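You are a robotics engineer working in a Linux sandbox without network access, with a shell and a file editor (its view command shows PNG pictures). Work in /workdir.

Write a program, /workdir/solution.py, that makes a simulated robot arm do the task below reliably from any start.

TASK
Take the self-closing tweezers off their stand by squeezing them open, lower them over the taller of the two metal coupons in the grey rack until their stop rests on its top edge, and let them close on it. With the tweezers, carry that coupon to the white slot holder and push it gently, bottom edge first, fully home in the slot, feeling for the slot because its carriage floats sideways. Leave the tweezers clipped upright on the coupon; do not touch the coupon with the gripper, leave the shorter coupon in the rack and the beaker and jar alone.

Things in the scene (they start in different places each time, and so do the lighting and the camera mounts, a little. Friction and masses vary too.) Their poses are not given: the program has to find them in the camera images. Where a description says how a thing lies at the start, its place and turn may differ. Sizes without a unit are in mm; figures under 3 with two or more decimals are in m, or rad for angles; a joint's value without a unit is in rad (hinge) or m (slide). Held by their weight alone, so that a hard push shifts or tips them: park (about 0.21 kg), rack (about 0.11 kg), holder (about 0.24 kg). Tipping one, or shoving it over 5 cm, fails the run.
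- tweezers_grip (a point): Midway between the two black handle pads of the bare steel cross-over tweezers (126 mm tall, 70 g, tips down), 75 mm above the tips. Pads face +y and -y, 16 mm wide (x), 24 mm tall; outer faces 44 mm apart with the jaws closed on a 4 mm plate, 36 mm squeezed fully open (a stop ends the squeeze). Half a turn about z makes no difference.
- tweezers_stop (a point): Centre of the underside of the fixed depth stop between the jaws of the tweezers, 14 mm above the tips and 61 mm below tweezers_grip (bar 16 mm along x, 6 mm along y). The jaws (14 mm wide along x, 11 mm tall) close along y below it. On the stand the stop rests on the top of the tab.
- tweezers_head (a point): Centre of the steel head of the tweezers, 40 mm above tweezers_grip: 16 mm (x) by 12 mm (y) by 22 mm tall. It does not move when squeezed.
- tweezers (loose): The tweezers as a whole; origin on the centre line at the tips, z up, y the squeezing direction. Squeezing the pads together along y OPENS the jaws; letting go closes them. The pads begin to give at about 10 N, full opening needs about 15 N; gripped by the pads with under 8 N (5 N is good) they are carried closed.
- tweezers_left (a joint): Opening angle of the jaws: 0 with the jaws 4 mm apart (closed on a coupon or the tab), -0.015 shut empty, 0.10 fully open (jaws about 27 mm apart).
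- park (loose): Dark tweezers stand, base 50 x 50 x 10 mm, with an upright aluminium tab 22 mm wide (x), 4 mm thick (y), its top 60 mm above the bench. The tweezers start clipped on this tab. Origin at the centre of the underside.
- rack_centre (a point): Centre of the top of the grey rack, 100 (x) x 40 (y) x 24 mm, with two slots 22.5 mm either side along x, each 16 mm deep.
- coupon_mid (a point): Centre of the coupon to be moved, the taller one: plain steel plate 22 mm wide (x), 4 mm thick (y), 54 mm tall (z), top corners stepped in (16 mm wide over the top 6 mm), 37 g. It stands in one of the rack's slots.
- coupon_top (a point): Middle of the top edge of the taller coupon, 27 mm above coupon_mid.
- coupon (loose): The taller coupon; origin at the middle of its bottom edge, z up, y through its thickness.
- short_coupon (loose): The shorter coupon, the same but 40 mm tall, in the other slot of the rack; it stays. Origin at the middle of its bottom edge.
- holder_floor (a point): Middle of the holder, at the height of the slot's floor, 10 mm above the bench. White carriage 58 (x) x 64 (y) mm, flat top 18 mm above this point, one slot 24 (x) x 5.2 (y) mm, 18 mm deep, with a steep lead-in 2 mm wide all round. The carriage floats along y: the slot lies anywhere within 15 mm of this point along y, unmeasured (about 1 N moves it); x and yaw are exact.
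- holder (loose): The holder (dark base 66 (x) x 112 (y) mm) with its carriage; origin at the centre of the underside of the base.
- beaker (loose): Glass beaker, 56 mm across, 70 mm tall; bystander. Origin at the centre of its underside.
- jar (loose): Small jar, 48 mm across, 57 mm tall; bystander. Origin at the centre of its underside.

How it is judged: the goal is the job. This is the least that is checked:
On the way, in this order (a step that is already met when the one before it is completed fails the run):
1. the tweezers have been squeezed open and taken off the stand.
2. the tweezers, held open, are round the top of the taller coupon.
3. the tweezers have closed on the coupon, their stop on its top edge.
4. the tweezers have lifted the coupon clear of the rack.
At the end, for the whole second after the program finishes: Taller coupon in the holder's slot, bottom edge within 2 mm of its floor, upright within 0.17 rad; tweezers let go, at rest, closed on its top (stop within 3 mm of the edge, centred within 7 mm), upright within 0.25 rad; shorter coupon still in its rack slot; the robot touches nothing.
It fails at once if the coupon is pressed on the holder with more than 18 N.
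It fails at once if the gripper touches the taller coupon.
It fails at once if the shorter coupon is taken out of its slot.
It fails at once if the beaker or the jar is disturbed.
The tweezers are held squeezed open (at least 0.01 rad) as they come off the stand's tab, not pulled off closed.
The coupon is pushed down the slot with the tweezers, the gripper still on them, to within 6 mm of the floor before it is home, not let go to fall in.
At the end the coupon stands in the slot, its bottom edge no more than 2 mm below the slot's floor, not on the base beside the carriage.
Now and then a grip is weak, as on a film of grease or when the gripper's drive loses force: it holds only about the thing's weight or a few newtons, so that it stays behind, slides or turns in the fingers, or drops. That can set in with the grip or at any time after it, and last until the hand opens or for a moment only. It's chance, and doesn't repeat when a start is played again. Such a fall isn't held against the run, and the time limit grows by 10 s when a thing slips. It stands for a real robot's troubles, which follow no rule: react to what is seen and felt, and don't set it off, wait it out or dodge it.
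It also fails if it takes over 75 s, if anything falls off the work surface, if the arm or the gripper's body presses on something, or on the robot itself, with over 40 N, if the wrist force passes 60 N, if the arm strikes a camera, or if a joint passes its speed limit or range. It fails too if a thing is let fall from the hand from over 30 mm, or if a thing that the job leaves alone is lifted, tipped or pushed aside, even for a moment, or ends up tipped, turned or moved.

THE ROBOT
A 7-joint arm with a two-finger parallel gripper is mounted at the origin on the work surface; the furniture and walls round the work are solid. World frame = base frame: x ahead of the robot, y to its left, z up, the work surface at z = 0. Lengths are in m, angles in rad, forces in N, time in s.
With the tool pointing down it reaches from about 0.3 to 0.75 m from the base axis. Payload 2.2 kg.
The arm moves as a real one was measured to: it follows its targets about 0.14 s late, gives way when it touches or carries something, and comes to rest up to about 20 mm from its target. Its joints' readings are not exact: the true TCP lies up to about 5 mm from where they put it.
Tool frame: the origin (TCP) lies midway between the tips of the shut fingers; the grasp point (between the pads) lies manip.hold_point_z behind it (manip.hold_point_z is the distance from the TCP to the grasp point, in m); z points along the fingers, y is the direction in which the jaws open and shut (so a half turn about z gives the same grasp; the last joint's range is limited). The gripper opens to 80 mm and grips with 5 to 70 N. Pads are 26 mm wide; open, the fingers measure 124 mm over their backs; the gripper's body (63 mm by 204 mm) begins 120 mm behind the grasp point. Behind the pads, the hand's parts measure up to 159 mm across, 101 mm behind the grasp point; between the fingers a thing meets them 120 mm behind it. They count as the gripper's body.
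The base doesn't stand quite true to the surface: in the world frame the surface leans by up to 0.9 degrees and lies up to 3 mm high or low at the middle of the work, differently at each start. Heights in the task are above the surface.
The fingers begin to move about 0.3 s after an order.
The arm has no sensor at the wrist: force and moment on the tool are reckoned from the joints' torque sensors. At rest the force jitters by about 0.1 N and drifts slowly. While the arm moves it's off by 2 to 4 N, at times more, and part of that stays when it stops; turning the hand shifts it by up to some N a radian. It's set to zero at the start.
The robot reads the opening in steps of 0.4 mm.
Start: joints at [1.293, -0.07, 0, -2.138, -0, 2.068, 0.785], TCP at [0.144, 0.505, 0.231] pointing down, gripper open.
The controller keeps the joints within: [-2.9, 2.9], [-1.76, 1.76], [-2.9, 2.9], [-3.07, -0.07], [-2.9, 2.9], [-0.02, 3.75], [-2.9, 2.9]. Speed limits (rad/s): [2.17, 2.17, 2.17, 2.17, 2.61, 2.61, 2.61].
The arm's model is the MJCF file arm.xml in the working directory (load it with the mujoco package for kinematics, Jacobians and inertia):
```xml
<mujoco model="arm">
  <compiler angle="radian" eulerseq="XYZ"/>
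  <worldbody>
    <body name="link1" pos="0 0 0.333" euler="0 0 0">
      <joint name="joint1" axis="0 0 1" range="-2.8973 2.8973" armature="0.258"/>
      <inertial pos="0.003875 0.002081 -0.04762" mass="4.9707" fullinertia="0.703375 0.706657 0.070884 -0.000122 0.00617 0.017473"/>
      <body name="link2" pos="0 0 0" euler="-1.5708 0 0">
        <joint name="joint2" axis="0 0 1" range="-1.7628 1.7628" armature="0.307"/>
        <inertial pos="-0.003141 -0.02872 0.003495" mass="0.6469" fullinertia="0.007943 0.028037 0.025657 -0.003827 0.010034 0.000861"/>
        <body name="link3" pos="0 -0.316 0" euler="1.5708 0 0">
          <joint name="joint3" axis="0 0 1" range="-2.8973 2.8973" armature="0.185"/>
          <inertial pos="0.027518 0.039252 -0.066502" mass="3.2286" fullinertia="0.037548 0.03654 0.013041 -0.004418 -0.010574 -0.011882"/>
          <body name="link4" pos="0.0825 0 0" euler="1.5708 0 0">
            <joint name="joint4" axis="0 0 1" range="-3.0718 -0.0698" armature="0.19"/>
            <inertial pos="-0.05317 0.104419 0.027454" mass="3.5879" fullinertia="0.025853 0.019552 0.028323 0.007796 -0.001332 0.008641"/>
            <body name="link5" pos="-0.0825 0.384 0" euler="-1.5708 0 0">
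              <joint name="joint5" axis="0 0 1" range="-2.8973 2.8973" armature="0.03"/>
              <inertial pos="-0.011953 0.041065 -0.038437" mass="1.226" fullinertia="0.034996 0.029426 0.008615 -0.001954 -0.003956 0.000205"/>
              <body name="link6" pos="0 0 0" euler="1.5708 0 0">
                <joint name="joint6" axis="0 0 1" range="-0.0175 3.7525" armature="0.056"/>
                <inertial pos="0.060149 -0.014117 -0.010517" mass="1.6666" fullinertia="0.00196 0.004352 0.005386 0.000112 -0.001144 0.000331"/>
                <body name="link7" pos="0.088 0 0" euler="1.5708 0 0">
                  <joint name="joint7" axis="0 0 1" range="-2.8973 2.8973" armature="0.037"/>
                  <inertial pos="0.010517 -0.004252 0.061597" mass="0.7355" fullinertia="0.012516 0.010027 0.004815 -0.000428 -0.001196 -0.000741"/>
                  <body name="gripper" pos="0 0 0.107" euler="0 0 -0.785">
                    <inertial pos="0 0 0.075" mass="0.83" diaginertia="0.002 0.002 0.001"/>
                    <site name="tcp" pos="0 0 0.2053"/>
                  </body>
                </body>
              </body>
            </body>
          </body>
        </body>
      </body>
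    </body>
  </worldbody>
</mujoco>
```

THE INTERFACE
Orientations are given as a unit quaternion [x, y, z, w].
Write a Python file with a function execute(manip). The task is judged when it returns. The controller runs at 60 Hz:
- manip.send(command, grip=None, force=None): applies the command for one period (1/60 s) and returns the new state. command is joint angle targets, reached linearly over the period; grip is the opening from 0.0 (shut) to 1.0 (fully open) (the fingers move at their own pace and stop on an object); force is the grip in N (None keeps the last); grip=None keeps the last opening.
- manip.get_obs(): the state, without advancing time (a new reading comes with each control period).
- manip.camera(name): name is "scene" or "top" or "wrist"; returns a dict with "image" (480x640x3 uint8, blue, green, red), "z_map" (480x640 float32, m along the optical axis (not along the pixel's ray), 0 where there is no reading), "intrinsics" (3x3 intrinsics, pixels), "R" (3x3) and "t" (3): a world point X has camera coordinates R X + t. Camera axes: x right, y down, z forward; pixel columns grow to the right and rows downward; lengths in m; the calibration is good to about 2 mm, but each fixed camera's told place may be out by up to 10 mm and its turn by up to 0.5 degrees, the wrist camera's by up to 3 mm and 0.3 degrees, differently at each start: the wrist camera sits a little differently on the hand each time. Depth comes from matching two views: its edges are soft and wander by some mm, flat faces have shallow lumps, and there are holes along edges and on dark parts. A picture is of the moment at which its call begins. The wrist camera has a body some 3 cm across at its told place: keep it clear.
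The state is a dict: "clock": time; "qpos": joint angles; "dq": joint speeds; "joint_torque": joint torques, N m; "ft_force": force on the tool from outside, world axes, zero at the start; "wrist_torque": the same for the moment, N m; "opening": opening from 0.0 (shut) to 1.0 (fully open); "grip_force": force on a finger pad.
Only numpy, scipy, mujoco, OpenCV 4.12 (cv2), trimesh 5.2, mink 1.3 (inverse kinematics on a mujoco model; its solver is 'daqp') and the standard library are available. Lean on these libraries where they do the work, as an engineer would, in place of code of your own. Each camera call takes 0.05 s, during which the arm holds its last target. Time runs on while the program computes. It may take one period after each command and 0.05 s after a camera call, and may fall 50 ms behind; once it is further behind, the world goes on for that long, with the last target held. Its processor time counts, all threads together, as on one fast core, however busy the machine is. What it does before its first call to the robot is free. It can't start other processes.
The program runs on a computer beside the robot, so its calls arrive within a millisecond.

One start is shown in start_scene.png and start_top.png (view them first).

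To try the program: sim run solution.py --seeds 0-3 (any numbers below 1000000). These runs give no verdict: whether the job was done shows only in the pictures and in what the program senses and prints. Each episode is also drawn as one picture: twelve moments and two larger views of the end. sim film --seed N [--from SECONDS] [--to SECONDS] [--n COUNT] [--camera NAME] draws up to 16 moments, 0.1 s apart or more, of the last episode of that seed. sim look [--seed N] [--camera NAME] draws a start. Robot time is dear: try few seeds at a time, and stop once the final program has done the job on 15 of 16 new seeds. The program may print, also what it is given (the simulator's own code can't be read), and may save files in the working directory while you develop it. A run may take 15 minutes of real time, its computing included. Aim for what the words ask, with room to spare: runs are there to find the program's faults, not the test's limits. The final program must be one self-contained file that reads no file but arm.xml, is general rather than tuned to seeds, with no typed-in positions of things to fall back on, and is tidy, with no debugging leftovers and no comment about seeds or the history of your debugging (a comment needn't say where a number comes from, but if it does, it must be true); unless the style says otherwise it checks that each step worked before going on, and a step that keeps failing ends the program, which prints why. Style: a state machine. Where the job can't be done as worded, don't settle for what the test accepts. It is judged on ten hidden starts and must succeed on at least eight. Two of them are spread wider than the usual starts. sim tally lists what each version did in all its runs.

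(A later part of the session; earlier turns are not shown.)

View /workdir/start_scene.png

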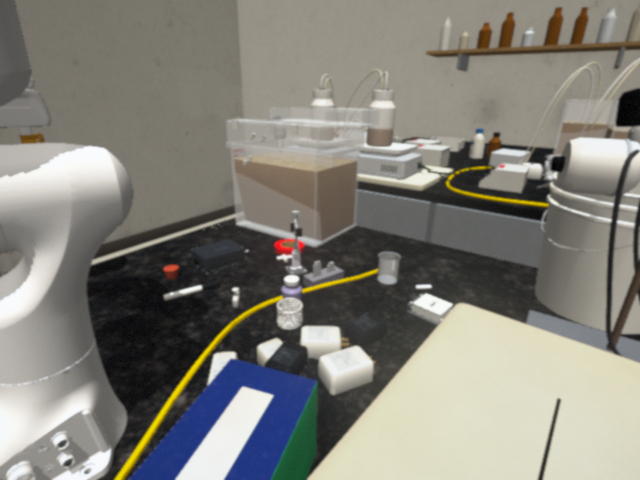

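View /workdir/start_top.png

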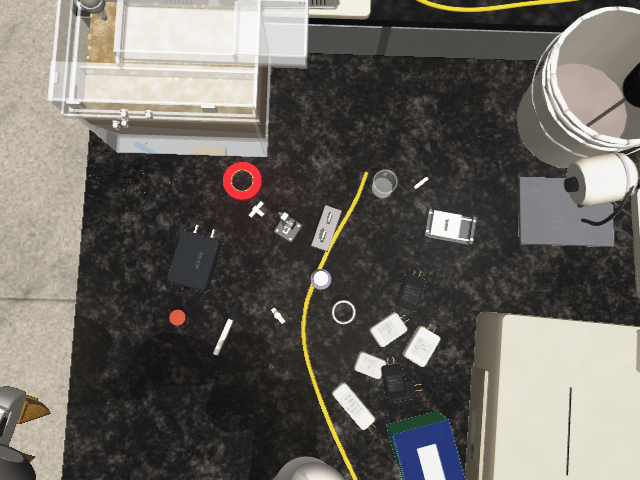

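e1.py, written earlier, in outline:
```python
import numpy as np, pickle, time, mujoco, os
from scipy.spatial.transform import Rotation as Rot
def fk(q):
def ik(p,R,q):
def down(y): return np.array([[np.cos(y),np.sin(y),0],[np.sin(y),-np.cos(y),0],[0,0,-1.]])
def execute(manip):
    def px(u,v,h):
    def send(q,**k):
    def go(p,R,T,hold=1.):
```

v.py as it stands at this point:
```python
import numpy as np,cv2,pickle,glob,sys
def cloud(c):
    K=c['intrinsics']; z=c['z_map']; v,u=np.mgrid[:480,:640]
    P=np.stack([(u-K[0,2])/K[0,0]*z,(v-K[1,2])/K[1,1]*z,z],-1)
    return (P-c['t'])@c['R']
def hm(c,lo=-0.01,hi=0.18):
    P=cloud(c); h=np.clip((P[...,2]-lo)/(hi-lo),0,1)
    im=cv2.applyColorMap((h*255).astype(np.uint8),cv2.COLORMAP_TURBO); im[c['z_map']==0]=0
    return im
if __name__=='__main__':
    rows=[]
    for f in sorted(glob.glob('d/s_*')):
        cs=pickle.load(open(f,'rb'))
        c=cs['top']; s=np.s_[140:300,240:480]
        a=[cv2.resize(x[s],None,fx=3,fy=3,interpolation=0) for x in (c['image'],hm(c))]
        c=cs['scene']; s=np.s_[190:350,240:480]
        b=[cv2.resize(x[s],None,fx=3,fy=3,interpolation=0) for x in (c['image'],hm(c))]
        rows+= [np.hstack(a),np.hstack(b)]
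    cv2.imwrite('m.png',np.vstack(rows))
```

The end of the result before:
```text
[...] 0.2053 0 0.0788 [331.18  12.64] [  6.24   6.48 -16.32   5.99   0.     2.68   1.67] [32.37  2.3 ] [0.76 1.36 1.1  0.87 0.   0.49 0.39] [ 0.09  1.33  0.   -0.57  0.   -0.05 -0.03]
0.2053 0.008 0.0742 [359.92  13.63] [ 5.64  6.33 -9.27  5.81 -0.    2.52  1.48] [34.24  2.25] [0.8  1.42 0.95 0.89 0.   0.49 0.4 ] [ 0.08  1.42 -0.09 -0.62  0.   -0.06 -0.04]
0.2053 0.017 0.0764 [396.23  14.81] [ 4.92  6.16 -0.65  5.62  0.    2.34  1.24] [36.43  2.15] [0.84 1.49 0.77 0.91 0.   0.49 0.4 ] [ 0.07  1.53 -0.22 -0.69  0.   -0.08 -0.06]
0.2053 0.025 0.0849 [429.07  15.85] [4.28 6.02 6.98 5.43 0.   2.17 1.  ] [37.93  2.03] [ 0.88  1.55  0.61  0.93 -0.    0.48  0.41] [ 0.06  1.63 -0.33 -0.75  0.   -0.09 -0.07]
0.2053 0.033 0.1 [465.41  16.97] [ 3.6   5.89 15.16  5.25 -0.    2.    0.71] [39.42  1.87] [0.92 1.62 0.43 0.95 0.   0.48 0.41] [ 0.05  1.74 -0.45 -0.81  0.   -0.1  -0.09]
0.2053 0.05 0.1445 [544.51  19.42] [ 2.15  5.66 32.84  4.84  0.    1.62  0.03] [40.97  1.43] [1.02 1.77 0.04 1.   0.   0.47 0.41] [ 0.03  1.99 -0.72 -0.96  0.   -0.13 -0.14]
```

```bash
cd /workdir; cat > off.py <<'E'
import numpy as np, mujoco
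from collections import deque
KQ=np.array([40,30,50,25,35,25,10.]);KQD=np.array([4,6,5,5,3,2,1.]);KX=np.array([400]*3+[15]*3,float);KXD=np.array([37]*3+[2]*3,float)
class Fake:
    hold_point_z=.0189
    def __init__(s,seed=0,delay=17,fs=1.):
        r=np.random.default_rng(seed); s.r=r
        s.m=mujoco.MjModel.from_xml_path('arm.xml'); s.m.opt.gravity[:]=0; s.m.opt.timestep=1/960
        s.m.dof_frictionloss[:]=np.array([.84,1.49,.8,.91,.6,.49,.4])*r.uniform(.8,1.2,7)*fs
        s.m.opt.noslip_iterations=5; s.m.dof_solimp[:,:2]=.9999; s.m.dof_solref[:,0]=.003
        s.d=mujoco.MjData(s.m); s.d.qpos[:]=[1.293,-.07,0,-2.138,0,2.068,.785]; s.last=s.d.qpos.copy()
        s.buf=deque([s.last.copy()]*delay); s.bias=np.array([0,1.3,0,-.6,0,-.08,0]); mujoco.mj_forward(s.m,s.d)
    def get_obs(s): return dict(clock=s.d.time,qpos=s.d.qpos+s.r.normal(0,4e-6,7),dq=s.d.qvel+s.r.normal(0,7e-4,7),ft_force=np.zeros(3),opening=1.,grip_force=0.,wrist_torque=np.zeros(3))
    def send(s,q,grip=None,force=None):
        J=np.zeros((6,7)); d=s.d
        for i in range(16):
            s.buf.append(s.last+(q-s.last)*(i+1)/16); c=s.buf.popleft()
            mujoco.mj_jacSite(s.m,d,J[:3],J[3:],0); e=c-d.qpos
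            d.qfrc_applied[:]=KQ*e-KQD*d.qvel+J.T@(KX*(J@e)-KXD*(J@d.qvel))+s.bias
            mujoco.mj_step(s.m,d)
        s.last=np.array(q); return s.get_obs()
E
cat > tune.py <<'E'
from off import *
from e1 import fk,ik,down,m,d,Rot
import itertools,sys
from multiprocessing import Pool
FR=np.array([.84,1.49,.8,.91,.6,.49,.4]); dt=1/60
def run(P,seed,delay,trace=False):
    G,Gd,Ki,ff,fe,e0=P
    f=Fake(seed,delay); o=f.get_obs(); qr=o['qpos'].copy(); I=np.array([0,-1.3,0,.6,0,0,0.]); out=[];tr=[]
    J=np.zeros((6,7)); M=np.zeros((7,7))
    for p,y,T in [([.54,.1,.24],.5,2.),([.53,.1,.2],.45,.7),([.53,.1,.1],.45,1.2),([.532,.099,.1],.44,.4),([.532,.099,.08],.44,2.),([.53,.1,.15],.45,1),([.5,-.25,.15],-.1,1.8),([.5,-.25,.13],-.1,1.5)]:
        p0,R0=fk(qr); y0=np.arctan2(R0[1,0],R0[0,0]); n=int(T*60); qs=[qr]
        for i in range(n+36):
            s=min(1,(i+1)/n); s=s**3*(10-15*s+6*s*s); qs.append(ik(p0+(np.array(p)-p0)*s,down(y0+(y-y0)*s),qs[-1]))
        qs=np.array(qs); V=np.gradient(qs,dt,axis=0); A=np.gradient(V,dt,axis=0); E=[]
        for i in range(n+30):
            fk(o['qpos']); mujoco.mj_jacSite(m,d,J[:3],J[3:],0); mujoco.mj_crb(m,d)
            for j in range(7): mujoco.mj_mulM(m,d,M[j],np.eye(7)[j])
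            K=np.diag(KQ)+J.T@(KX[:,None]*J); D=np.diag(KQD)+J.T@(KXD[:,None]*J)
            e=qs[i]-o['qpos']; ed=V[i]-o['dq']; k=i+2
            I+=Ki*dt*K@np.clip(e,-.003,.003)
            mv=np.tanh(V[k]/.004)
            tau=M@A[k]+D@V[k]+G*K@e+Gd*M@ed+I+FR*np.clip(ff*mv+fe*np.tanh(e/e0),-1,1)
            o=f.send(qs[k]+np.linalg.solve(K,tau)); pp,RR=fk(o['qpos']); pr,Rr=fk(qs[i+1])
            E.append(np.r_[pp-pr,Rot.from_matrix(RR@Rr.T).as_rotvec()]*1000); tr.append(np.r_[E[-1],o['dq']])
        E=np.array(E); tip=np.linalg.norm(E[:,:3]+np.cross(E[:,3:],[0,0,-.1]),axis=1)
        out.append([tip.max(),tip[n+12:].max(),np.abs(E[n+12:,3:]).max()]); qr=qs[-1]
    return np.array(tr) if trace else np.array(out)
def ev(P):
    r=np.array([run(P,s,dl) for s,dl in ((0,17),(1,10),(2,25))])
    return P,r[:,[2,3,4,7],0].mean(),r[:,:,0].max(),r[:,:,1].mean(),r[:,:,1].max(),r[:,:,2].mean()
if __name__=='__main__':
    Ps=list(itertools.product((1,2,3),(0,8,14),(3,8),(.9,),(0,.4,.7),(.0015,)))
    for r in sorted(Pool(4).map(ev,Ps),key=lambda r:r[1]+r[3])[:25]: print(r[0],np.round(r[1:],2))
E
time OMP_NUM_THREADS=1 python tune.py
```

```text
(3, 14, 3, 0.9, 0.7, 0.0015) [0.51 1.24 0.33 0.68 0.72]
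(3, 14, 3, 0.9, 0.4, 0.0015) [0.5  1.04 0.36 0.76 0.87]
(3, 14, 8, 0.9, 0.4, 0.0015) [0.57 1.13 0.32 0.62 0.59]
(3, 14, 8, 0.9, 0, 0.0015) [0.59 1.15 0.31 0.92 0.71]
(2, 14, 8, 0.9, 0.4, 0.0015) [0.61 1.31 0.31 0.87 0.66]
(2, 8, 8, 0.9, 0.4, 0.0015) [0.62 1.56 0.3  0.84 0.43]
(3, 8, 8, 0.9, 0, 0.0015) [0.62 1.31 0.3  0.88 0.71]
(2, 14, 3, 0.9, 0.7, 0.0015) [0.53 1.34 0.39 0.82 0.97]
(2, 14, 8, 0.9, 0.7, 0.0015) [0.63 1.31 0.31 0.8  0.57]
(3, 8, 8, 0.9, 0.4, 0.0015) [0.67 1.35 0.29 0.55 0.6 ]
(3, 14, 8, 0.9, 0.7, 0.0015) [0.66 1.19 0.31 0.68 0.51]
(3, 8, 3, 0.9, 0.4, 0.0015) [0.6  1.15 0.38 0.78 0.67]
(2, 14, 3, 0.9, 0.4, 0.0015) [0.56 1.21 0.44 0.94 1.03]
(2, 8, 3, 0.9, 0.4, 0.0015) [0.59 1.34 0.43 0.91 0.73]
(1, 8, 8, 0.9, 0.4, 0.0015) [0.7  1.9  0.32 0.96 0.57]
(3, 8, 3, 0.9, 0.7, 0.0015) [0.7  1.75 0.33 0.59 0.72]
(1, 14, 8, 0.9, 0.4, 0.0015) [0.71 1.57 0.34 1.03 0.58]
(2, 8, 3, 0.9, 0.7, 0.0015) [0.64 1.41 0.42 0.78 0.65]
(3, 14, 3, 0.9, 0, 0.0015) [0.61 1.1  0.45 0.98 0.86]
(1, 14, 8, 0.9, 0.7, 0.0015) [0.74 1.59 0.32 0.78 0.63]
(2, 14, 8, 0.9, 0, 0.0015) [0.71 1.39 0.38 1.08 0.82]
(2, 8, 8, 0.9, 0.7, 0.0015) [0.78 1.67 0.32 0.82 0.55]
(3, 8, 3, 0.9, 0, 0.0015) [0.65 1.18 0.45 0.96 0.83]
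(2, 8, 8, 0.9, 0, 0.0015) [0.76 1.59 0.35 1.01 0.83]
(1, 8, 8, 0.9, 0.7, 0.0015) [0.8  1.98 0.31 0.7  0.47]

real	2m16.317s
user	6m39.359s
sys	0m0.642s
```

```bash
cd /workdir; cat > v3.py <<'E'
from v import *
fs=sorted(glob.glob('d/s_*')); cs=[pickle.load(open(f,'rb')) for f in fs]
a=[cv2.resize(c['wrist']['image'][250:350,140:410],None,fx=3,fy=3,interpolation=0) for c in cs]
log,shots=pickle.load(open('d/e1.pkl','rb'))
c=shots[1][1]; b=np.hstack([cv2.resize(x[115:250,270:405],None,fx=6,fy=6,interpolation=0) for x in (c['image'],hm(c))])
c=cs[0]['top']; e=np.hstack([cv2.resize(x,(810,607)) for x in (hm(c,0,.45),hm(cs[0]['scene'],0,.45))])
cv2.imwrite('m.png',np.vstack([np.hstack(a),b,e]))
P=cloud(c)
for u,v in [(200,100),(280,30),(240,130),(100,140),(560,120),(590,160),(500,310),(550,400),(420,420),(350,30),(350,10),(190,255)]: print(u,v,P[v,u].round(3))
E
python v3.py
```

View /workdir/m.png

```text
200 100 [0.747 0.195 0.355]
280 30 [0.851 0.05  0.403]
240 130 [0.749 0.153 0.149]
100 140 [0.749 0.468 0.088]
560 120 [ 0.748 -0.506  0.183]
590 160 [ 0.621 -0.476  0.38 ]
500 310 [ 0.364 -0.373  0.156]
550 400 [ 0.185 -0.461  0.169]
420 420 [ 0.142 -0.208  0.124]
350 30 [ 1.014 -0.088  0.031]
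350 10 [ 1.024 -0.085  0.112]
190 255 [0.495 0.28  0.045]
```

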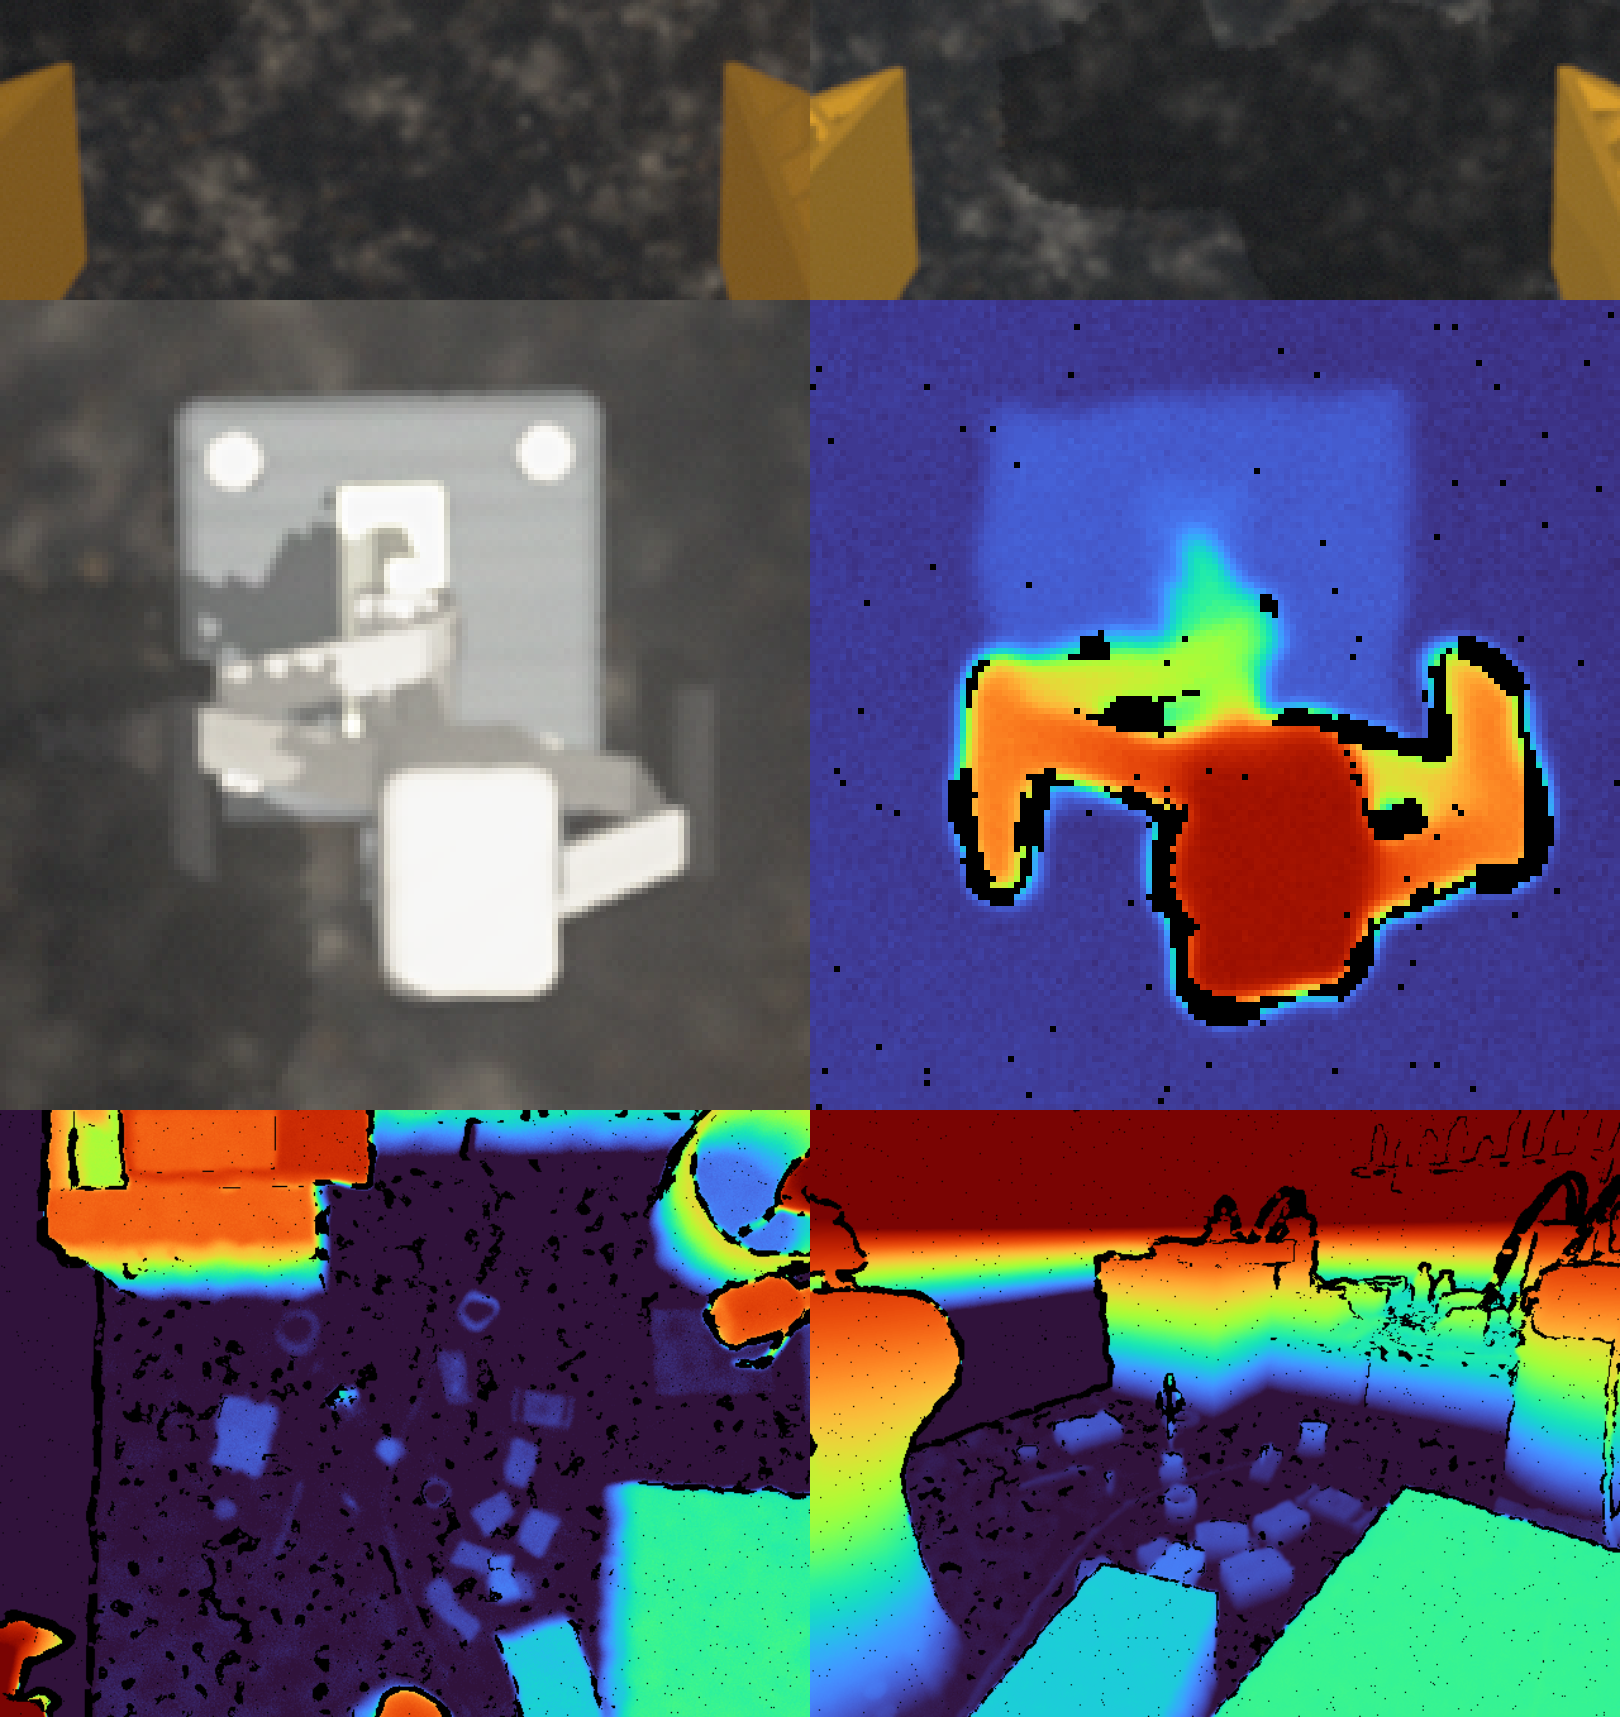

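```bash
cd /workdir; mkdir -p L; time for s in $(seq 10 45); do f=$(sim look --seed $s --camera top | awk '{print $2}'); mv $f L/$s.png; done; python -c "
import cv2,numpy as np
ims=[cv2.imread(f'L/{i}.png')[110:350,190:510] for i in range(10,46)]
cv2.imwrite('m.png',np.vstack([np.hstack(ims[i:i+6]) for i in range(0,36,6)]))"
```

View /workdir/m.png

```text

real	4m28.736s
user	0m2.580s
sys	0m1.378s
```

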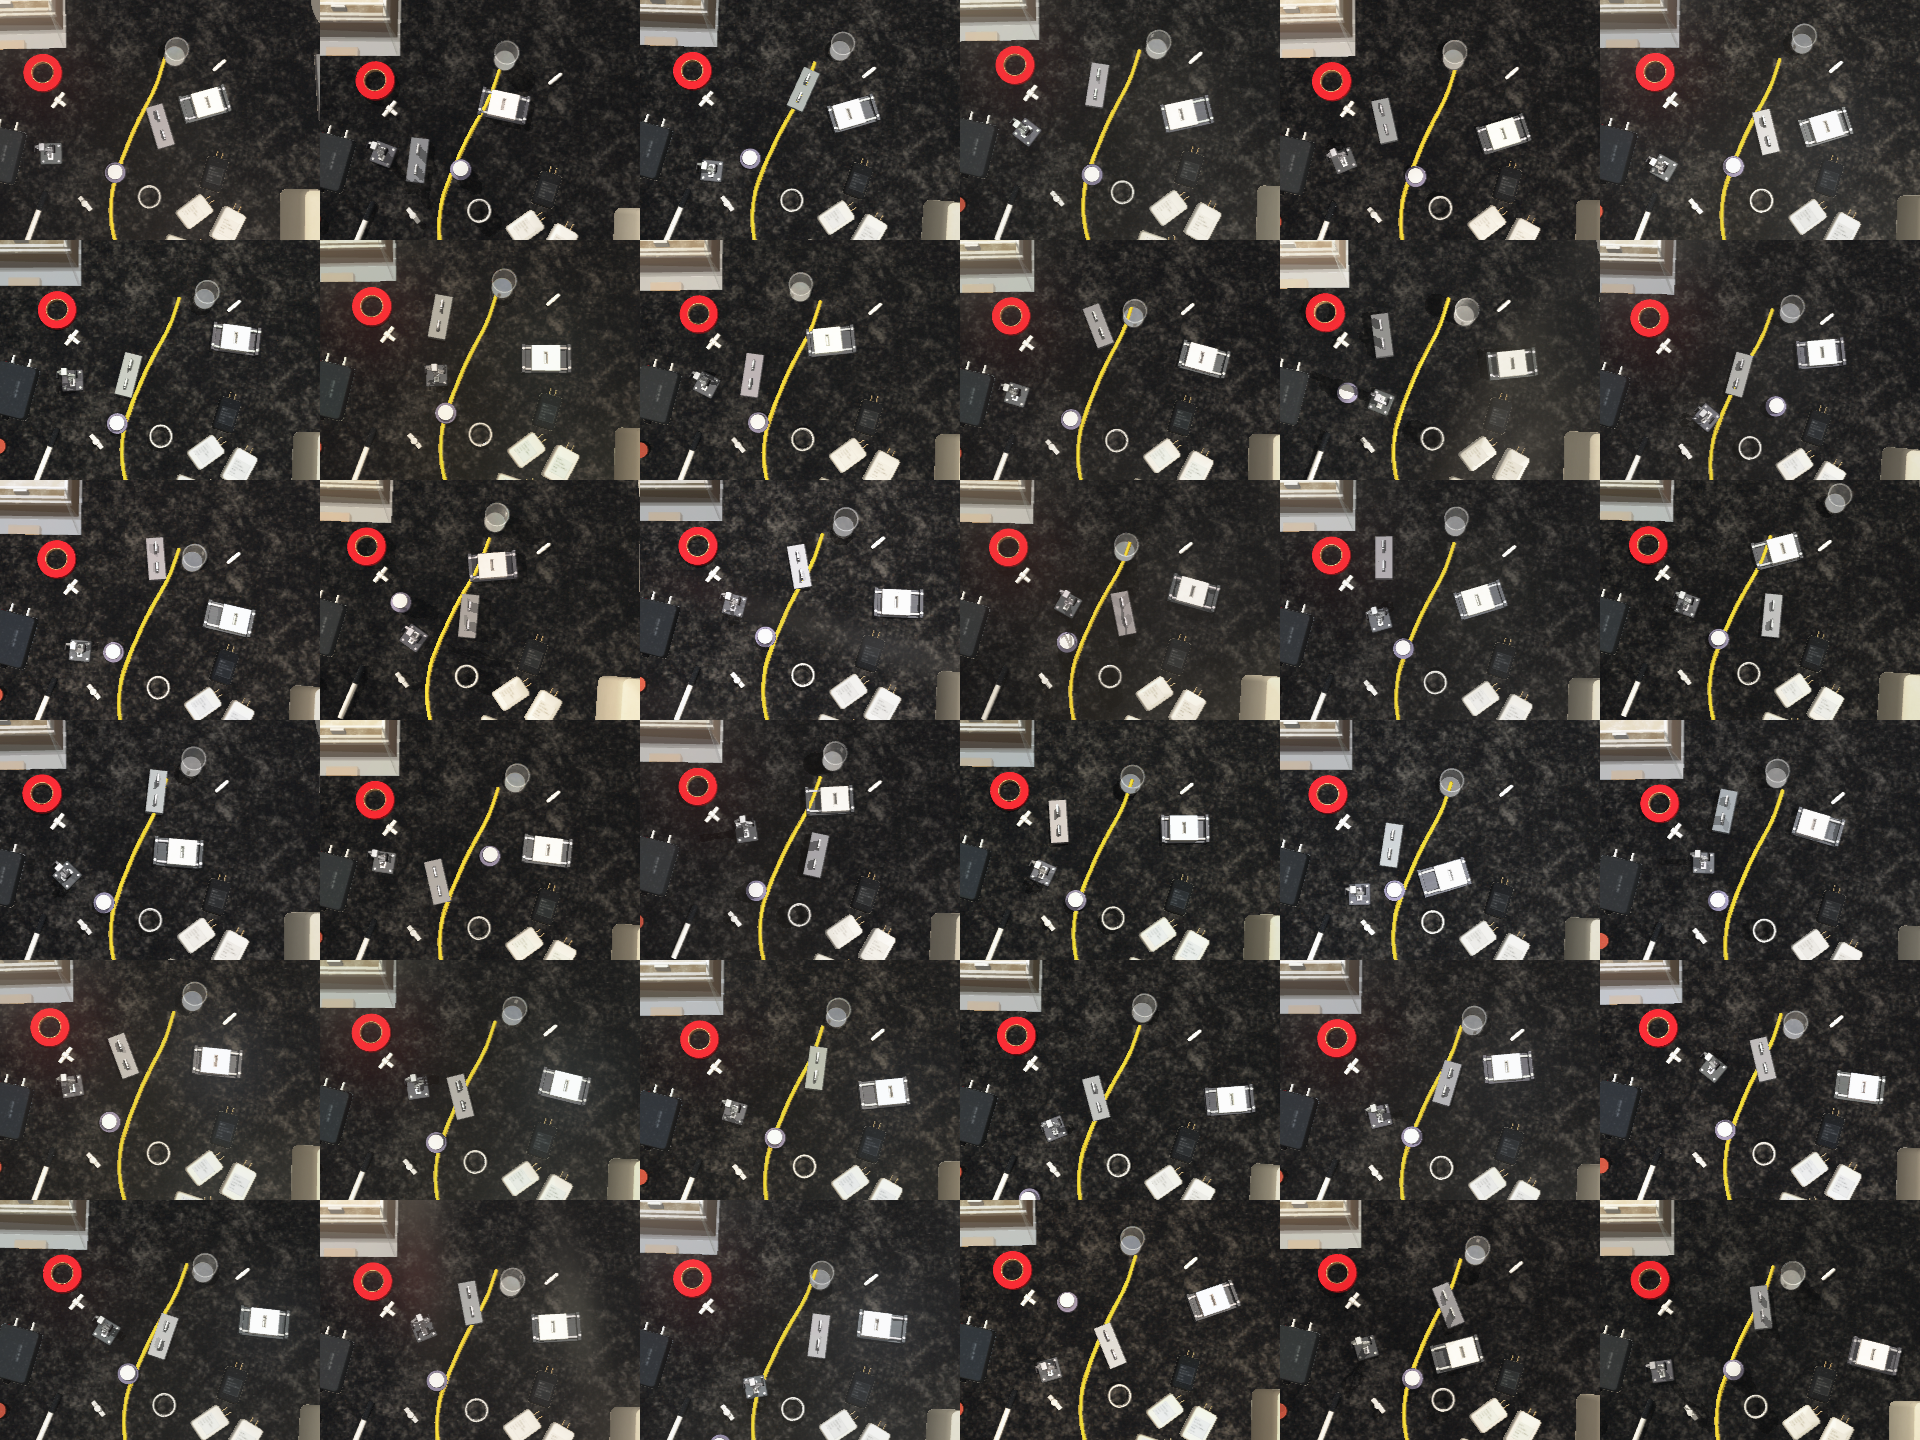

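```bash
cd /workdir; cat > p_head.py <<'E'
"""Move the taller coupon from the rack to the slot holder with self-closing tweezers."""
from dataclasses import dataclass

import cv2
import mujoco
import numpy as np
from scipy import ndimage
from scipy.optimize import least_squares
from scipy.spatial.transform import Rotation

cv2.setNumThreads(1)

# Sizes of the things (m). Heights of the tweezers' parts are above their tips.
STOP_Z, GRIP_Z, HEAD_TOP_Z = 0.014, 0.075, 0.126
HEAD_SIZE = (0.016, 0.012)
PADS_CLOSED, PADS_SQUEEZED = 0.044, 0.036
PARK_SIZE, PARK_TOP, TAB_TOP = (0.050, 0.050), 0.010, 0.060
RACK_SIZE, RACK_TOP, RACK_FLOOR, RACK_SLOT_X = (0.100, 0.040), 0.024, 0.008, 0.0225
COUPON_HEIGHT, SHORT_HEIGHT, COUPON_WIDTH = 0.054, 0.040, 0.022
CARRIAGE_SIZE, CARRIAGE_TOP, SLOT_FLOOR = (0.058, 0.064), 0.028, 0.010
HOLDER_SIZE, CARRIAGE_FLOAT = (0.066, 0.112), 0.015

# The robot.
DT = 1 / 60
FULL_OPENING, FINGER_WIDTH = 0.080, 0.026
REACH = (0.30, 0.76)


class StepFailed(Exception):
    """A step did not have the effect it should have had."""

E
cat > p_vision.py <<'E'

# ---------------------------------------------------------------------------- geometry

@dataclass
class Pose:
    """A frame: position p and rotation matrix R."""
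    p: np.ndarray
    R: np.ndarray

    def at(self, x=0.0, y=0.0, z=0.0):
        return self.p + self.R @ (x, y, z)

    def moved(self, x=0.0, y=0.0, z=0.0):
        return Pose(self.at(x, y, z), self.R)

    def local(self, points):
        return (points - self.p) @ self.R

    def __matmul__(self, other):
        return Pose(self.at(*other.p), self.R @ other.R)

    def inverse(self):
        return Pose(-self.R.T @ self.p, self.R.T)

    @property
    def yaw(self):
        return np.arctan2(self.R[1, 0], self.R[0, 0])


def turn(axis, angle):
    return Rotation.from_euler(axis, angle).as_matrix()


def wrap(angle, period):
    return (angle + period / 2) % period - period / 2


class Bench:
    """The work surface, z = a x + b y + c, fitted to points most of which lie on it."""

    def __init__(self, points):
        points = points[np.abs(points[:, 2]) < 0.04]
        if len(points) < 100:
            raise StepFailed("the bench is not in view")
        design = np.c_[points[:, :2], np.ones(len(points))]
        self.abc = np.array([0, 0, np.median(points[:, 2])])
        for band in (0.012, 0.008, 0.005, 0.003, 0.002, 0.002):
            near = np.abs(points[:, 2] - design @ self.abc) < band
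            self.abc = np.linalg.lstsq(design[near], points[near, 2], rcond=None)[0]
        normal = np.r_[-self.abc[:2], 1]
        self.normal = normal / np.linalg.norm(normal)

    def height(self, points):
        return points[..., 2] - points[..., :2] @ self.abc[:2] - self.abc[2]

    def pose(self, x, y, yaw, height):
        """The frame square to the bench at a height above it."""
        side = np.cross(self.normal, [np.cos(yaw), np.sin(yaw), 0])
        side /= np.linalg.norm(side)
        return Pose(np.array([x, y, self.abc @ (x, y, 1) + height]),
                    np.column_stack([np.cross(side, self.normal), side, self.normal]))


# ---------------------------------------------------------------------------- vision

class Picture:
    """One camera frame; shift corrects the camera's told place, in the camera's axes."""

    def __init__(self, shot, shift=(0, 0, 0)):
        self.colour, self.depth, self.K = shot["image"], shot["z_map"], shot["intrinsics"]
        self.camera = Pose(-shot["R"].T @ shot["t"], shot["R"].T).moved(*shift)
        blue, green, red = cv2.split(self.colour)
        self.grey = cv2.min(cv2.min(blue, green), red).astype(np.float32)  # coloured clutter is dark

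    def project(self, points):
        image = self.camera.local(points) @ self.K.T
        return image[..., :2] / image[..., 2:]

    def rays(self, u, v):
        """Directions through pixels in the camera's axes, with unit depth."""
        K = self.K
        return np.stack([(u - K[0, 2]) / K[0, 0], (v - K[1, 2]) / K[1, 1], np.ones(np.shape(u))], -1)

    def points(self, step=1):
        v, u = np.nonzero(self.depth[::step, ::step])
        u, v = u * step, v * step
        return (self.rays(u, v) * self.depth[v, u, None]) @ self.camera.R.T + self.camera.p

    def bench(self):
        points = self.points(5)
        return Bench(points[np.linalg.norm(points[:, :2], axis=1) < 0.9])

    def sample(self, points):
        """Brightness at a two-dimensional array of world points; NaN outside the picture."""
        pixels = self.project(points).astype(np.float32)
        return cv2.remap(self.grey, pixels, None, cv2.INTER_LINEAR, borderValue=np.nan)


def find_camera_shift(picture, tool, opening):
    """Error in the wrist camera's told place, from where the open fingertips' corners appear."""
    colour = picture.colour.astype(np.float32)
    orange = colour[..., 2] - colour[..., 0]
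    corners = np.array([tool.at(FINGER_WIDTH / 2, side * opening / 2) for side in (-1, 1)])
    seen = []
    for (u, v), outward in zip(np.rint(picture.project(corners)).astype(int), (-1, 1)):
        u0, v0 = u - 60, v - 30
        patch = orange[v0:v0 + 100, u0:u0 + 120][:, ::outward]
        level = 0.5 * (np.median(patch[-25:-5, -40:-20]) + np.median(patch[:10]))
        mask = ndimage.binary_opening(patch > level, iterations=1)
        rows, columns = np.nonzero(mask)
        if len(rows) < 500:
            raise StepFailed("the fingertips are not visible in the wrist camera")
        tip = np.argmin(rows + columns)
        r, c = rows[tip], columns[tip]

        def crossing(profile):
            inside = np.argmax(profile > level)
            return inside - (profile[inside] - level) / (profile[inside] - profile[inside - 1] + 1e-6)

        along, across = np.arange(r + 8, r + 45), np.arange(c + 5, c + 25)
        a, b = np.polyfit(along, [c - 8 + crossing(patch[i, c - 8:]) for i in along], 1)
        m, n = np.polyfit(across, [r - 8 + crossing(patch[r - 8:, i]) for i in across], 1)
        column = (a * n + b) / (1 - a * m)
        seen.append((u0 + (column if outward > 0 else 119 - column), v0 + m * column + n))
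    rays = picture.rays(*np.transpose(seen))
    told = picture.camera.local(corners)
    depth = (told[1, 0] - told[0, 0]) / (rays[1, 0] - rays[0, 0])
    shift = (told - rays * depth).mean(axis=0)
    if np.linalg.norm(shift) > 0.008:
        raise StepFailed("the fingertips are not where the wrist camera should see them")
    return shift


def match_from_above(picture, bench, height, patches):
    """Places within reach that look like a pattern of (x, y, size, brightness) patches, best first."""
    cell = 0.002
    xs, ys = np.arange(0.2, REACH[1] + 0.08, cell), np.arange(-0.5, 0.5, cell)
    x, y = np.meshgrid(xs, ys, indexing="ij")
    plan = picture.sample(np.dstack([x, y, bench.abc[0] * x + bench.abc[1] * y + bench.abc[2] + height]))
    plan = np.sqrt(np.nan_to_num(plan))
    half = int(max(np.hypot(*size) for _, _, size, _ in patches) / 2 / cell)
    dx, dy = np.mgrid[-half:half + 1, -half:half + 1] * cell
    best, best_yaw = np.zeros(plan.shape), np.zeros(plan.shape)
    for yaw in np.arange(-np.pi / 2, np.pi / 2, np.pi / 24):
        px, py = dx * np.cos(yaw) + dy * np.sin(yaw), dy * np.cos(yaw) - dx * np.sin(yaw)
        pattern = np.full(dx.shape, np.nan, np.float32)
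        for cx, cy, size, brightness in patches:
            pattern[(np.abs(px - cx) < size[0] / 2) & (np.abs(py - cy) < size[1] / 2)] = brightness
        weight = np.isfinite(pattern).astype(np.float32)
        weight /= weight.sum()
        pattern = np.nan_to_num((pattern - np.nanmean(pattern)) / np.nanstd(pattern))
        variance = cv2.filter2D(plan ** 2, -1, weight) - cv2.filter2D(plan, -1, weight) ** 2
        score = cv2.filter2D(plan, -1, pattern * weight) / np.sqrt(variance + 1)
        best_yaw[score > best] = yaw
        best = np.maximum(best, score)
    best[(np.hypot(x, y) < REACH[0]) | (np.hypot(x, y) > REACH[1])] = 0
    found = []
    for _ in range(3):
        i = np.unravel_index(best.argmax(), best.shape)
        found.append(bench.pose(x[i], y[i], best_yaw[i], height))
        if DEBUG: print(round(best[i], 2), end=' ')
        best[np.hypot(x - x[i], y - y[i]) < 0.04] = 0
    return found


def rack_candidates(picture, bench):
    slots = [(x, 0, (0.026, 0.008), 0.6) for x in (-RACK_SLOT_X, RACK_SLOT_X)]
    return match_from_above(picture, bench, RACK_TOP,
                            [(0, 0, np.add(RACK_SIZE, 0.024), 0), (0, 0, RACK_SIZE, 1), *slots])


def carriage_candidates(picture, bench):
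    return match_from_above(picture, bench, CARRIAGE_TOP,
                            [(0, 0, np.add(HOLDER_SIZE, 0.020), 0), (0, 0, HOLDER_SIZE, 0.4),
                             (0, 0, CARRIAGE_SIZE, 1), (0, 0, (0.026, 0.008), 0.6)])


def tweezers_candidates(pictures, bench):
    """Slim things within reach that stand about as tall as the parked tweezers, best first."""
    cell, top = 0.01, TAB_TOP - STOP_Z + HEAD_TOP_Z
    points = np.vstack([picture.points() for picture in pictures])
    heights = bench.height(points)
    keep = (heights > 0.095) & (heights < 0.35) & (np.abs(points[:, :2]).max(axis=1) < 0.99)
    points, heights = points[keep], heights[keep]
    cells = tuple(((points[:, :2] + 1) / cell).astype(int).T)
    grid = np.zeros((200, 200), bool)
    grid[cells] = True
    labels = ndimage.label(ndimage.binary_dilation(grid), np.ones((3, 3)))[0][cells]
    found = []
    for label in np.nonzero(np.bincount(labels) >= 8)[0]:
        xy, tallest = points[labels == label, :2], heights[labels == label].max()
        centre = np.median(xy, axis=0)
        if (REACH[0] < np.linalg.norm(centre) < REACH[1] and np.ptp(xy, axis=0).max() < 0.14
                and tallest < top + 0.03):
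            found.append((len(xy), bench.pose(*centre, 0, top)))
    return [pose for _, pose in sorted(found, key=lambda item: -item[0])]


def fit_rectangle(picture, guess, size, search):
    """Refine the frame of a bright rectangle within its plane, from its edges.

    Returns the frame and the share of the outline that has an edge on it.
    """
    normals = np.repeat([(1, 0), (-1, 0), (0, 1), (0, -1)], 24, axis=0).astype(float)
    spread = np.tile(np.linspace(-0.8, 0.8, 24), 4)[:, None]
    outline = (normals + np.abs(normals[:, ::-1]) * spread) * size / 2
    pixel = picture.camera.local(guess.p)[2] / picture.K[0, 0]
    pose, support = guess, 0.0
    for reach in (search, max(search / 2, 3 * pixel), 3 * pixel):
        offsets = np.arange(-reach, reach, pixel / 3)
        flat = outline[:, None] + offsets[:, None] * normals[:, None]
        profiles = picture.sample(pose.p + flat @ pose.R[:, :2].T)
        fall = np.nan_to_num(-ndimage.gaussian_filter1d(profiles, 2, order=1, mode="nearest")) * 3
        peak = fall.argmax(axis=1).clip(1, len(offsets) - 2)
        before, strength, after = (fall[np.arange(len(peak)), peak + k] for k in (-1, 0, 1))
        good = (strength > 4) & (strength >= before) & (strength >= after)
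        if good.sum() < 20:
            return guess, 0.0
        found = offsets[peak] + pixel / 3 * (after - before) / (4 * strength - 2 * (before + after) + 1e-6)
        lever = outline[:, 0] * normals[:, 1] - outline[:, 1] * normals[:, 0]
        design = np.c_[normals, lever, np.ones(len(lever))]  # x, y, yaw, and a common swelling of the edges

        def misfit(x):
            return np.r_[(design[good] @ x - found[good]) / pixel, 3 * x[3] / pixel]

        x = least_squares(misfit, np.zeros(4), loss="soft_l1", f_scale=0.3, x_scale="jac", max_nfev=25).x
        pose = Pose(pose.at(x[0], x[1]), pose.R @ turn("z", x[2]))
        support = np.sum(np.abs(misfit(x)[:-1]) < 1) / len(lever)
    if DEBUG: print('   rect', size, 'support', round(support, 2), 'swell', round(x[3] * 1000, 2))
    return pose, support


def face_height(points, face, size):
    """Median height of the points over a rectangular face, relative to it."""
    local = face.local(points)
    over = np.all(np.abs(local) < (0.4 * size[0], 0.4 * size[1], 0.012), axis=1)
    return np.median(local[over, 2]) if over.sum() > 20 else np.inf


def locate_block(picture, guess, size, height):
    """Frame of the top face of a block of known size and height, near a rough guess; or None."""
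    bench, points = picture.bench(), picture.points(2)
    rough = bench.pose(*guess.p[:2], guess.yaw, height)
    local = rough.local(points)
    level = (np.abs(local[:, 2]) < 0.003) & np.all(np.abs(local[:, :2]) < np.add(size, 0.05) / 2, axis=1)
    edges = np.arange(-0.08, 0.0801, 0.002)
    plan = np.histogram2d(*local[level, :2].T, [edges, edges])[0].clip(0, 1)
    cover = ndimage.uniform_filter(plan, np.rint(np.divide(size, 0.002)).astype(int), mode="constant")
    offset = np.mean(np.argwhere(cover > cover.max() - 0.02), axis=0) * 0.002 + edges[0]
    face, support = fit_rectangle(picture, rough.moved(*offset), size, 0.008)
    rise = face_height(points, face, size)
    if DEBUG: print('   rise', round(rise * 1000, 2))
    if support < 0.55 or abs(rise) > 0.003:
        return None
    return face


def coupon_heights(picture, rack):
    """Heights above the bench of whatever stands in the rack's -x and +x slots."""
    local = rack.local(picture.points())
    heights = []
    for x in (-RACK_SLOT_X, RACK_SLOT_X):
        over = np.all(np.abs(local - (x, 0, 0.022)) < (0.011, 0.006, 0.026), axis=1)
        heights.append(RACK_TOP + np.sort(local[over, 2])[-15:].mean() if over.sum() > 15 else 0.0)
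    return heights


def locate_tweezers(picture, guess):
    """Frame (origin at the tips) of upright tweezers whose head's top is near the guess; or None."""
    bench, points = picture.bench(), picture.points()
    local = guess.local(points)
    points = points[(np.hypot(local[:, 0], local[:, 1]) < 0.06) & (np.abs(local[:, 2] + 0.03) < 0.05)]
    if len(points) < 200:
        return None
    heights = bench.height(points)
    top = np.sort(heights)[-60]
    head = points[heights > top - 0.004]
    top = np.median(bench.height(head))
    centre = np.median(head, axis=0)
    offsets = (points - centre)[:, :2]
    pads = offsets[(np.abs(top - heights - 0.042) < 0.008) & (np.abs(np.hypot(*offsets.T) - 0.021) < 0.005)]
    if len(pads) < 30:
        return None
    across = np.angle(np.sum((pads[:, 0] + 1j * pads[:, 1]) ** 2)) / 2
    rough = bench.pose(*centre[:2], wrap(across + np.pi / 2, np.pi), top)
    face, support = fit_rectangle(picture, rough, HEAD_SIZE, 0.003)
    if DEBUG: print('   head top', round(top * 1000, 1), 'rough', rough.p.round(4), round(rough.yaw, 3), 'fit', face.p.round(4), round(face.yaw, 3))
    return (face if support > 0.5 else rough).moved(z=-HEAD_TOP_Z)

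E
cat > tv.py <<'E'
DEBUG=True
exec(open('p_head.py').read()+open('p_vision.py').read())
import pickle,glob,time
from e1 import fk
cs=[pickle.load(open(f,'rb')) for f in sorted(glob.glob('d/s_*'))]
q0=[1.293,-0.07038,0,-2.1393,0,2.06779,0.785]
for c in cs:
    print('shift',find_camera_shift(Picture(c['wrist']),Pose(*fk(q0)),.08)*1000)
    P=Picture(c['top']); b=P.bench(); print(b.abc); t=time.time()
    for ps in ([P],[Picture(c['scene'])],[P,Picture(c['scene'])]): print([p.p.round(3) for p in tweezers_candidates(ps,b)],time.time()-t)
P=Picture(cs[0]['top']); b=P.bench()
ims=[]
for s in range(10,46):
    c=dict(cs[0]['top']); c['image']=cv2.imread(f'L/{s}.png'); P=Picture(c); im=c['image'].copy(); t=time.time()
    r=rack_candidates(P,b); print('|',end=' '); h=carriage_candidates(P,b); print(s,round(time.time()-t,2))
    for x,sz,col in ((r[0],RACK_SIZE,(0,255,0)),(h[0],CARRIAGE_SIZE,(0,0,255))):
        cv2.polylines(im,[P.project(np.array([x.at(i*sz[0]/2,j*sz[1]/2) for i,j in ((1,1),(1,-1),(-1,-1),(-1,1))])).round().astype(np.int32)],True,col)
    ims.append(im[130:290,270:490])
cv2.imwrite('m.png',np.vstack([np.hstack(ims[i:i+6]) for i in range(0,36,6)]))
log,shots=pickle.load(open('d/e1.pkl','rb'))
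P=Picture(cs[0]['top']); r=rack_candidates(P,b)[0]; h=carriage_candidates(P,b)[0]; tw=tweezers_candidates([P],b)[0]; print()
for i,(o,c) in enumerate(shots[:6]):
    sh=find_camera_shift(Picture(c),Pose(*fk(o['qpos'])),.08); W=Picture(c,sh); t=time.time()
    print(i,sh*1000,W.bench().abc)
    if i<2:
        x=locate_tweezers(W,tw); y,s=fit_rectangle(W,W.bench().pose(*x.p[:2],x.yaw,PARK_TOP),PARK_SIZE,.005); print(y.p,y.yaw)
    elif i<4: x=locate_block(W,r,RACK_SIZE,RACK_TOP); print(coupon_heights(W,x))
    else: x=locate_block(W,h,CARRIAGE_SIZE,CARRIAGE_TOP)
    print(x.p,x.yaw,time.time()-t)
E
OMP_NUM_THREADS=1 python tv.py
```

View /workdir/m.png

```text
shift [ 1.34423519 -0.49881899  1.43206458]
[-0.01457073  0.00510579  0.00408418]
[array([0.55 , 0.091, 0.169])] 0.1571521759033203
[array([0.572, 0.091, 0.168])] 0.2523519992828369
[array([0.555, 0.091, 0.168])] 0.4582235813140869
shift [-1.40470472 -0.91736476  1.64746108]
[-0.00220478  0.00827528  0.01269696]
[array([0.478, 0.025, 0.184])] 0.08786988258361816
[array([0.472, 0.023, 0.184])] 0.1789097785949707
[array([0.473, 0.024, 0.184])] 0.38366031646728516
0.89 0.65 0.55 | 0.89 0.82 0.74 10 3.02
0.86 0.74 0.7 | 0.92 0.84 0.77 11 2.88
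0.87 0.7 0.57 | 0.85 0.82 0.75 12 2.94
0.88 0.57 0.55 | 0.85 0.82 0.76 13 3.0
0.86 0.7 0.69 | 0.92 0.82 0.77 14 2.88
0.88 0.71 0.55 | 0.9 0.81 0.76 15 2.95
0.9 0.71 0.56 | 0.91 0.82 0.75 16 2.89
0.86 0.56 0.55 | 0.92 0.82 0.77 17 3.25
0.9 0.7 0.68 | 0.87 0.82 0.75 18 3.14
0.87 0.72 0.62 | 0.87 0.82 0.75 19 3.04
0.84 0.62 0.6 | 0.9 0.81 0.75 20 2.84
0.88 0.71 0.61 | 0.9 0.82 0.75 21 3.01
0.89 0.72 0.61 | 0.82 0.82 0.75 22 2.83
0.87 0.56 0.53 | 0.91 0.83 0.75 23 2.84
0.91 0.54 0.54 | 0.86 0.82 0.76 24 2.94
0.86 0.59 0.55 | 0.89 0.83 0.75 25 3.08
0.87 0.71 0.6 | 0.89 0.82 0.75 26 3.13
0.91 0.62 0.56 | 0.84 0.82 0.74 27 3.03
0.91 0.69 0.62 | 0.86 0.83 0.77 28 3.04
0.86 0.7 0.6 | 0.91 0.83 0.76 29 3.15
0.87 0.61 0.56 | 0.83 0.82 0.75 30 2.92
0.91 0.71 0.59 | 0.88 0.82 0.75 31 3.14
0.91 0.72 0.58 | 0.82 0.82 0.75 32 3.07
0.85 0.72 0.63 | 0.83 0.82 0.76 33 3.08
0.87 0.57 0.55 | 0.89 0.82 0.75 34 3.13
0.88 0.71 0.56 | 0.9 0.82 0.75 35 3.24
0.88 0.72 0.62 | 0.83 0.82 0.76 36 2.9
0.91 0.71 0.61 | 0.89 0.82 0.76 37 2.85
0.86 0.71 0.61 | 0.89 0.82 0.76 38 2.98
0.88 0.58 0.57 | 0.86 0.82 0.76 39 3.16
0.88 0.7 0.59 | 0.91 0.83 0.77 40 3.01
0.89 0.7 0.59 | 0.88 0.82 0.76 41 3.03
0.9 0.7 0.59 | 0.85 0.82 0.75 42 2.96
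0.92 0.63 0.56 | 0.91 0.82 0.76 43 2.94
0.87 0.7 0.66 | 0.86 0.83 0.76 44 2.88
0.87 0.7 0.59 | 0.91 0.84 0.76 45 2.9
0.86 0.56 0.55 0.92 0.83 0.77 
0 [ 0.40494981 -0.72286488  4.47923557] [-0.01821869  0.00853471  0.00471147]
   rect (0.016, 0.012) support 0.99 swell -0.15
   head top 171.5 rough [0.5525 0.0859 0.1668] 0.382 fit [0.5524 0.0855 0.1668] 0.515
   rect (0.05, 0.05) support 0.74 swell -0.42
[0.54957998 0.08700805 0.00544143] 0.5077954128120565
[0.55007618 0.08654189 0.04085851] 0.5150058002218827 0.1999192237854004
1 [ 1.34828028 -0.50954468  1.26222972] [-0.01808549  0.00745018  0.00777384]
   head top 184.3 rough [0.535  0.0526 0.1828] -0.716 fit [0.535  0.0526 0.1828] -0.716
   rect (0.05, 0.05) support 0.16 swell -0.67
[0.53744611 0.05758318 0.00848287] -0.47697177980233957
[0.5327191  0.05356656 0.05677568] -0.7158733649221939 0.19186782836914062
Traceback (most recent call last):
  File "/workdir/tv.py", line 23, in <module>
    sh=find_camera_shift(Picture(c),Pose(*fk(o['qpos'])),.08); W=Picture(c,sh); t=time.time()
  File "<string>", line 161, in find_camera_shift
StepFailed: the fingertips are not where the wrist camera should see them
```

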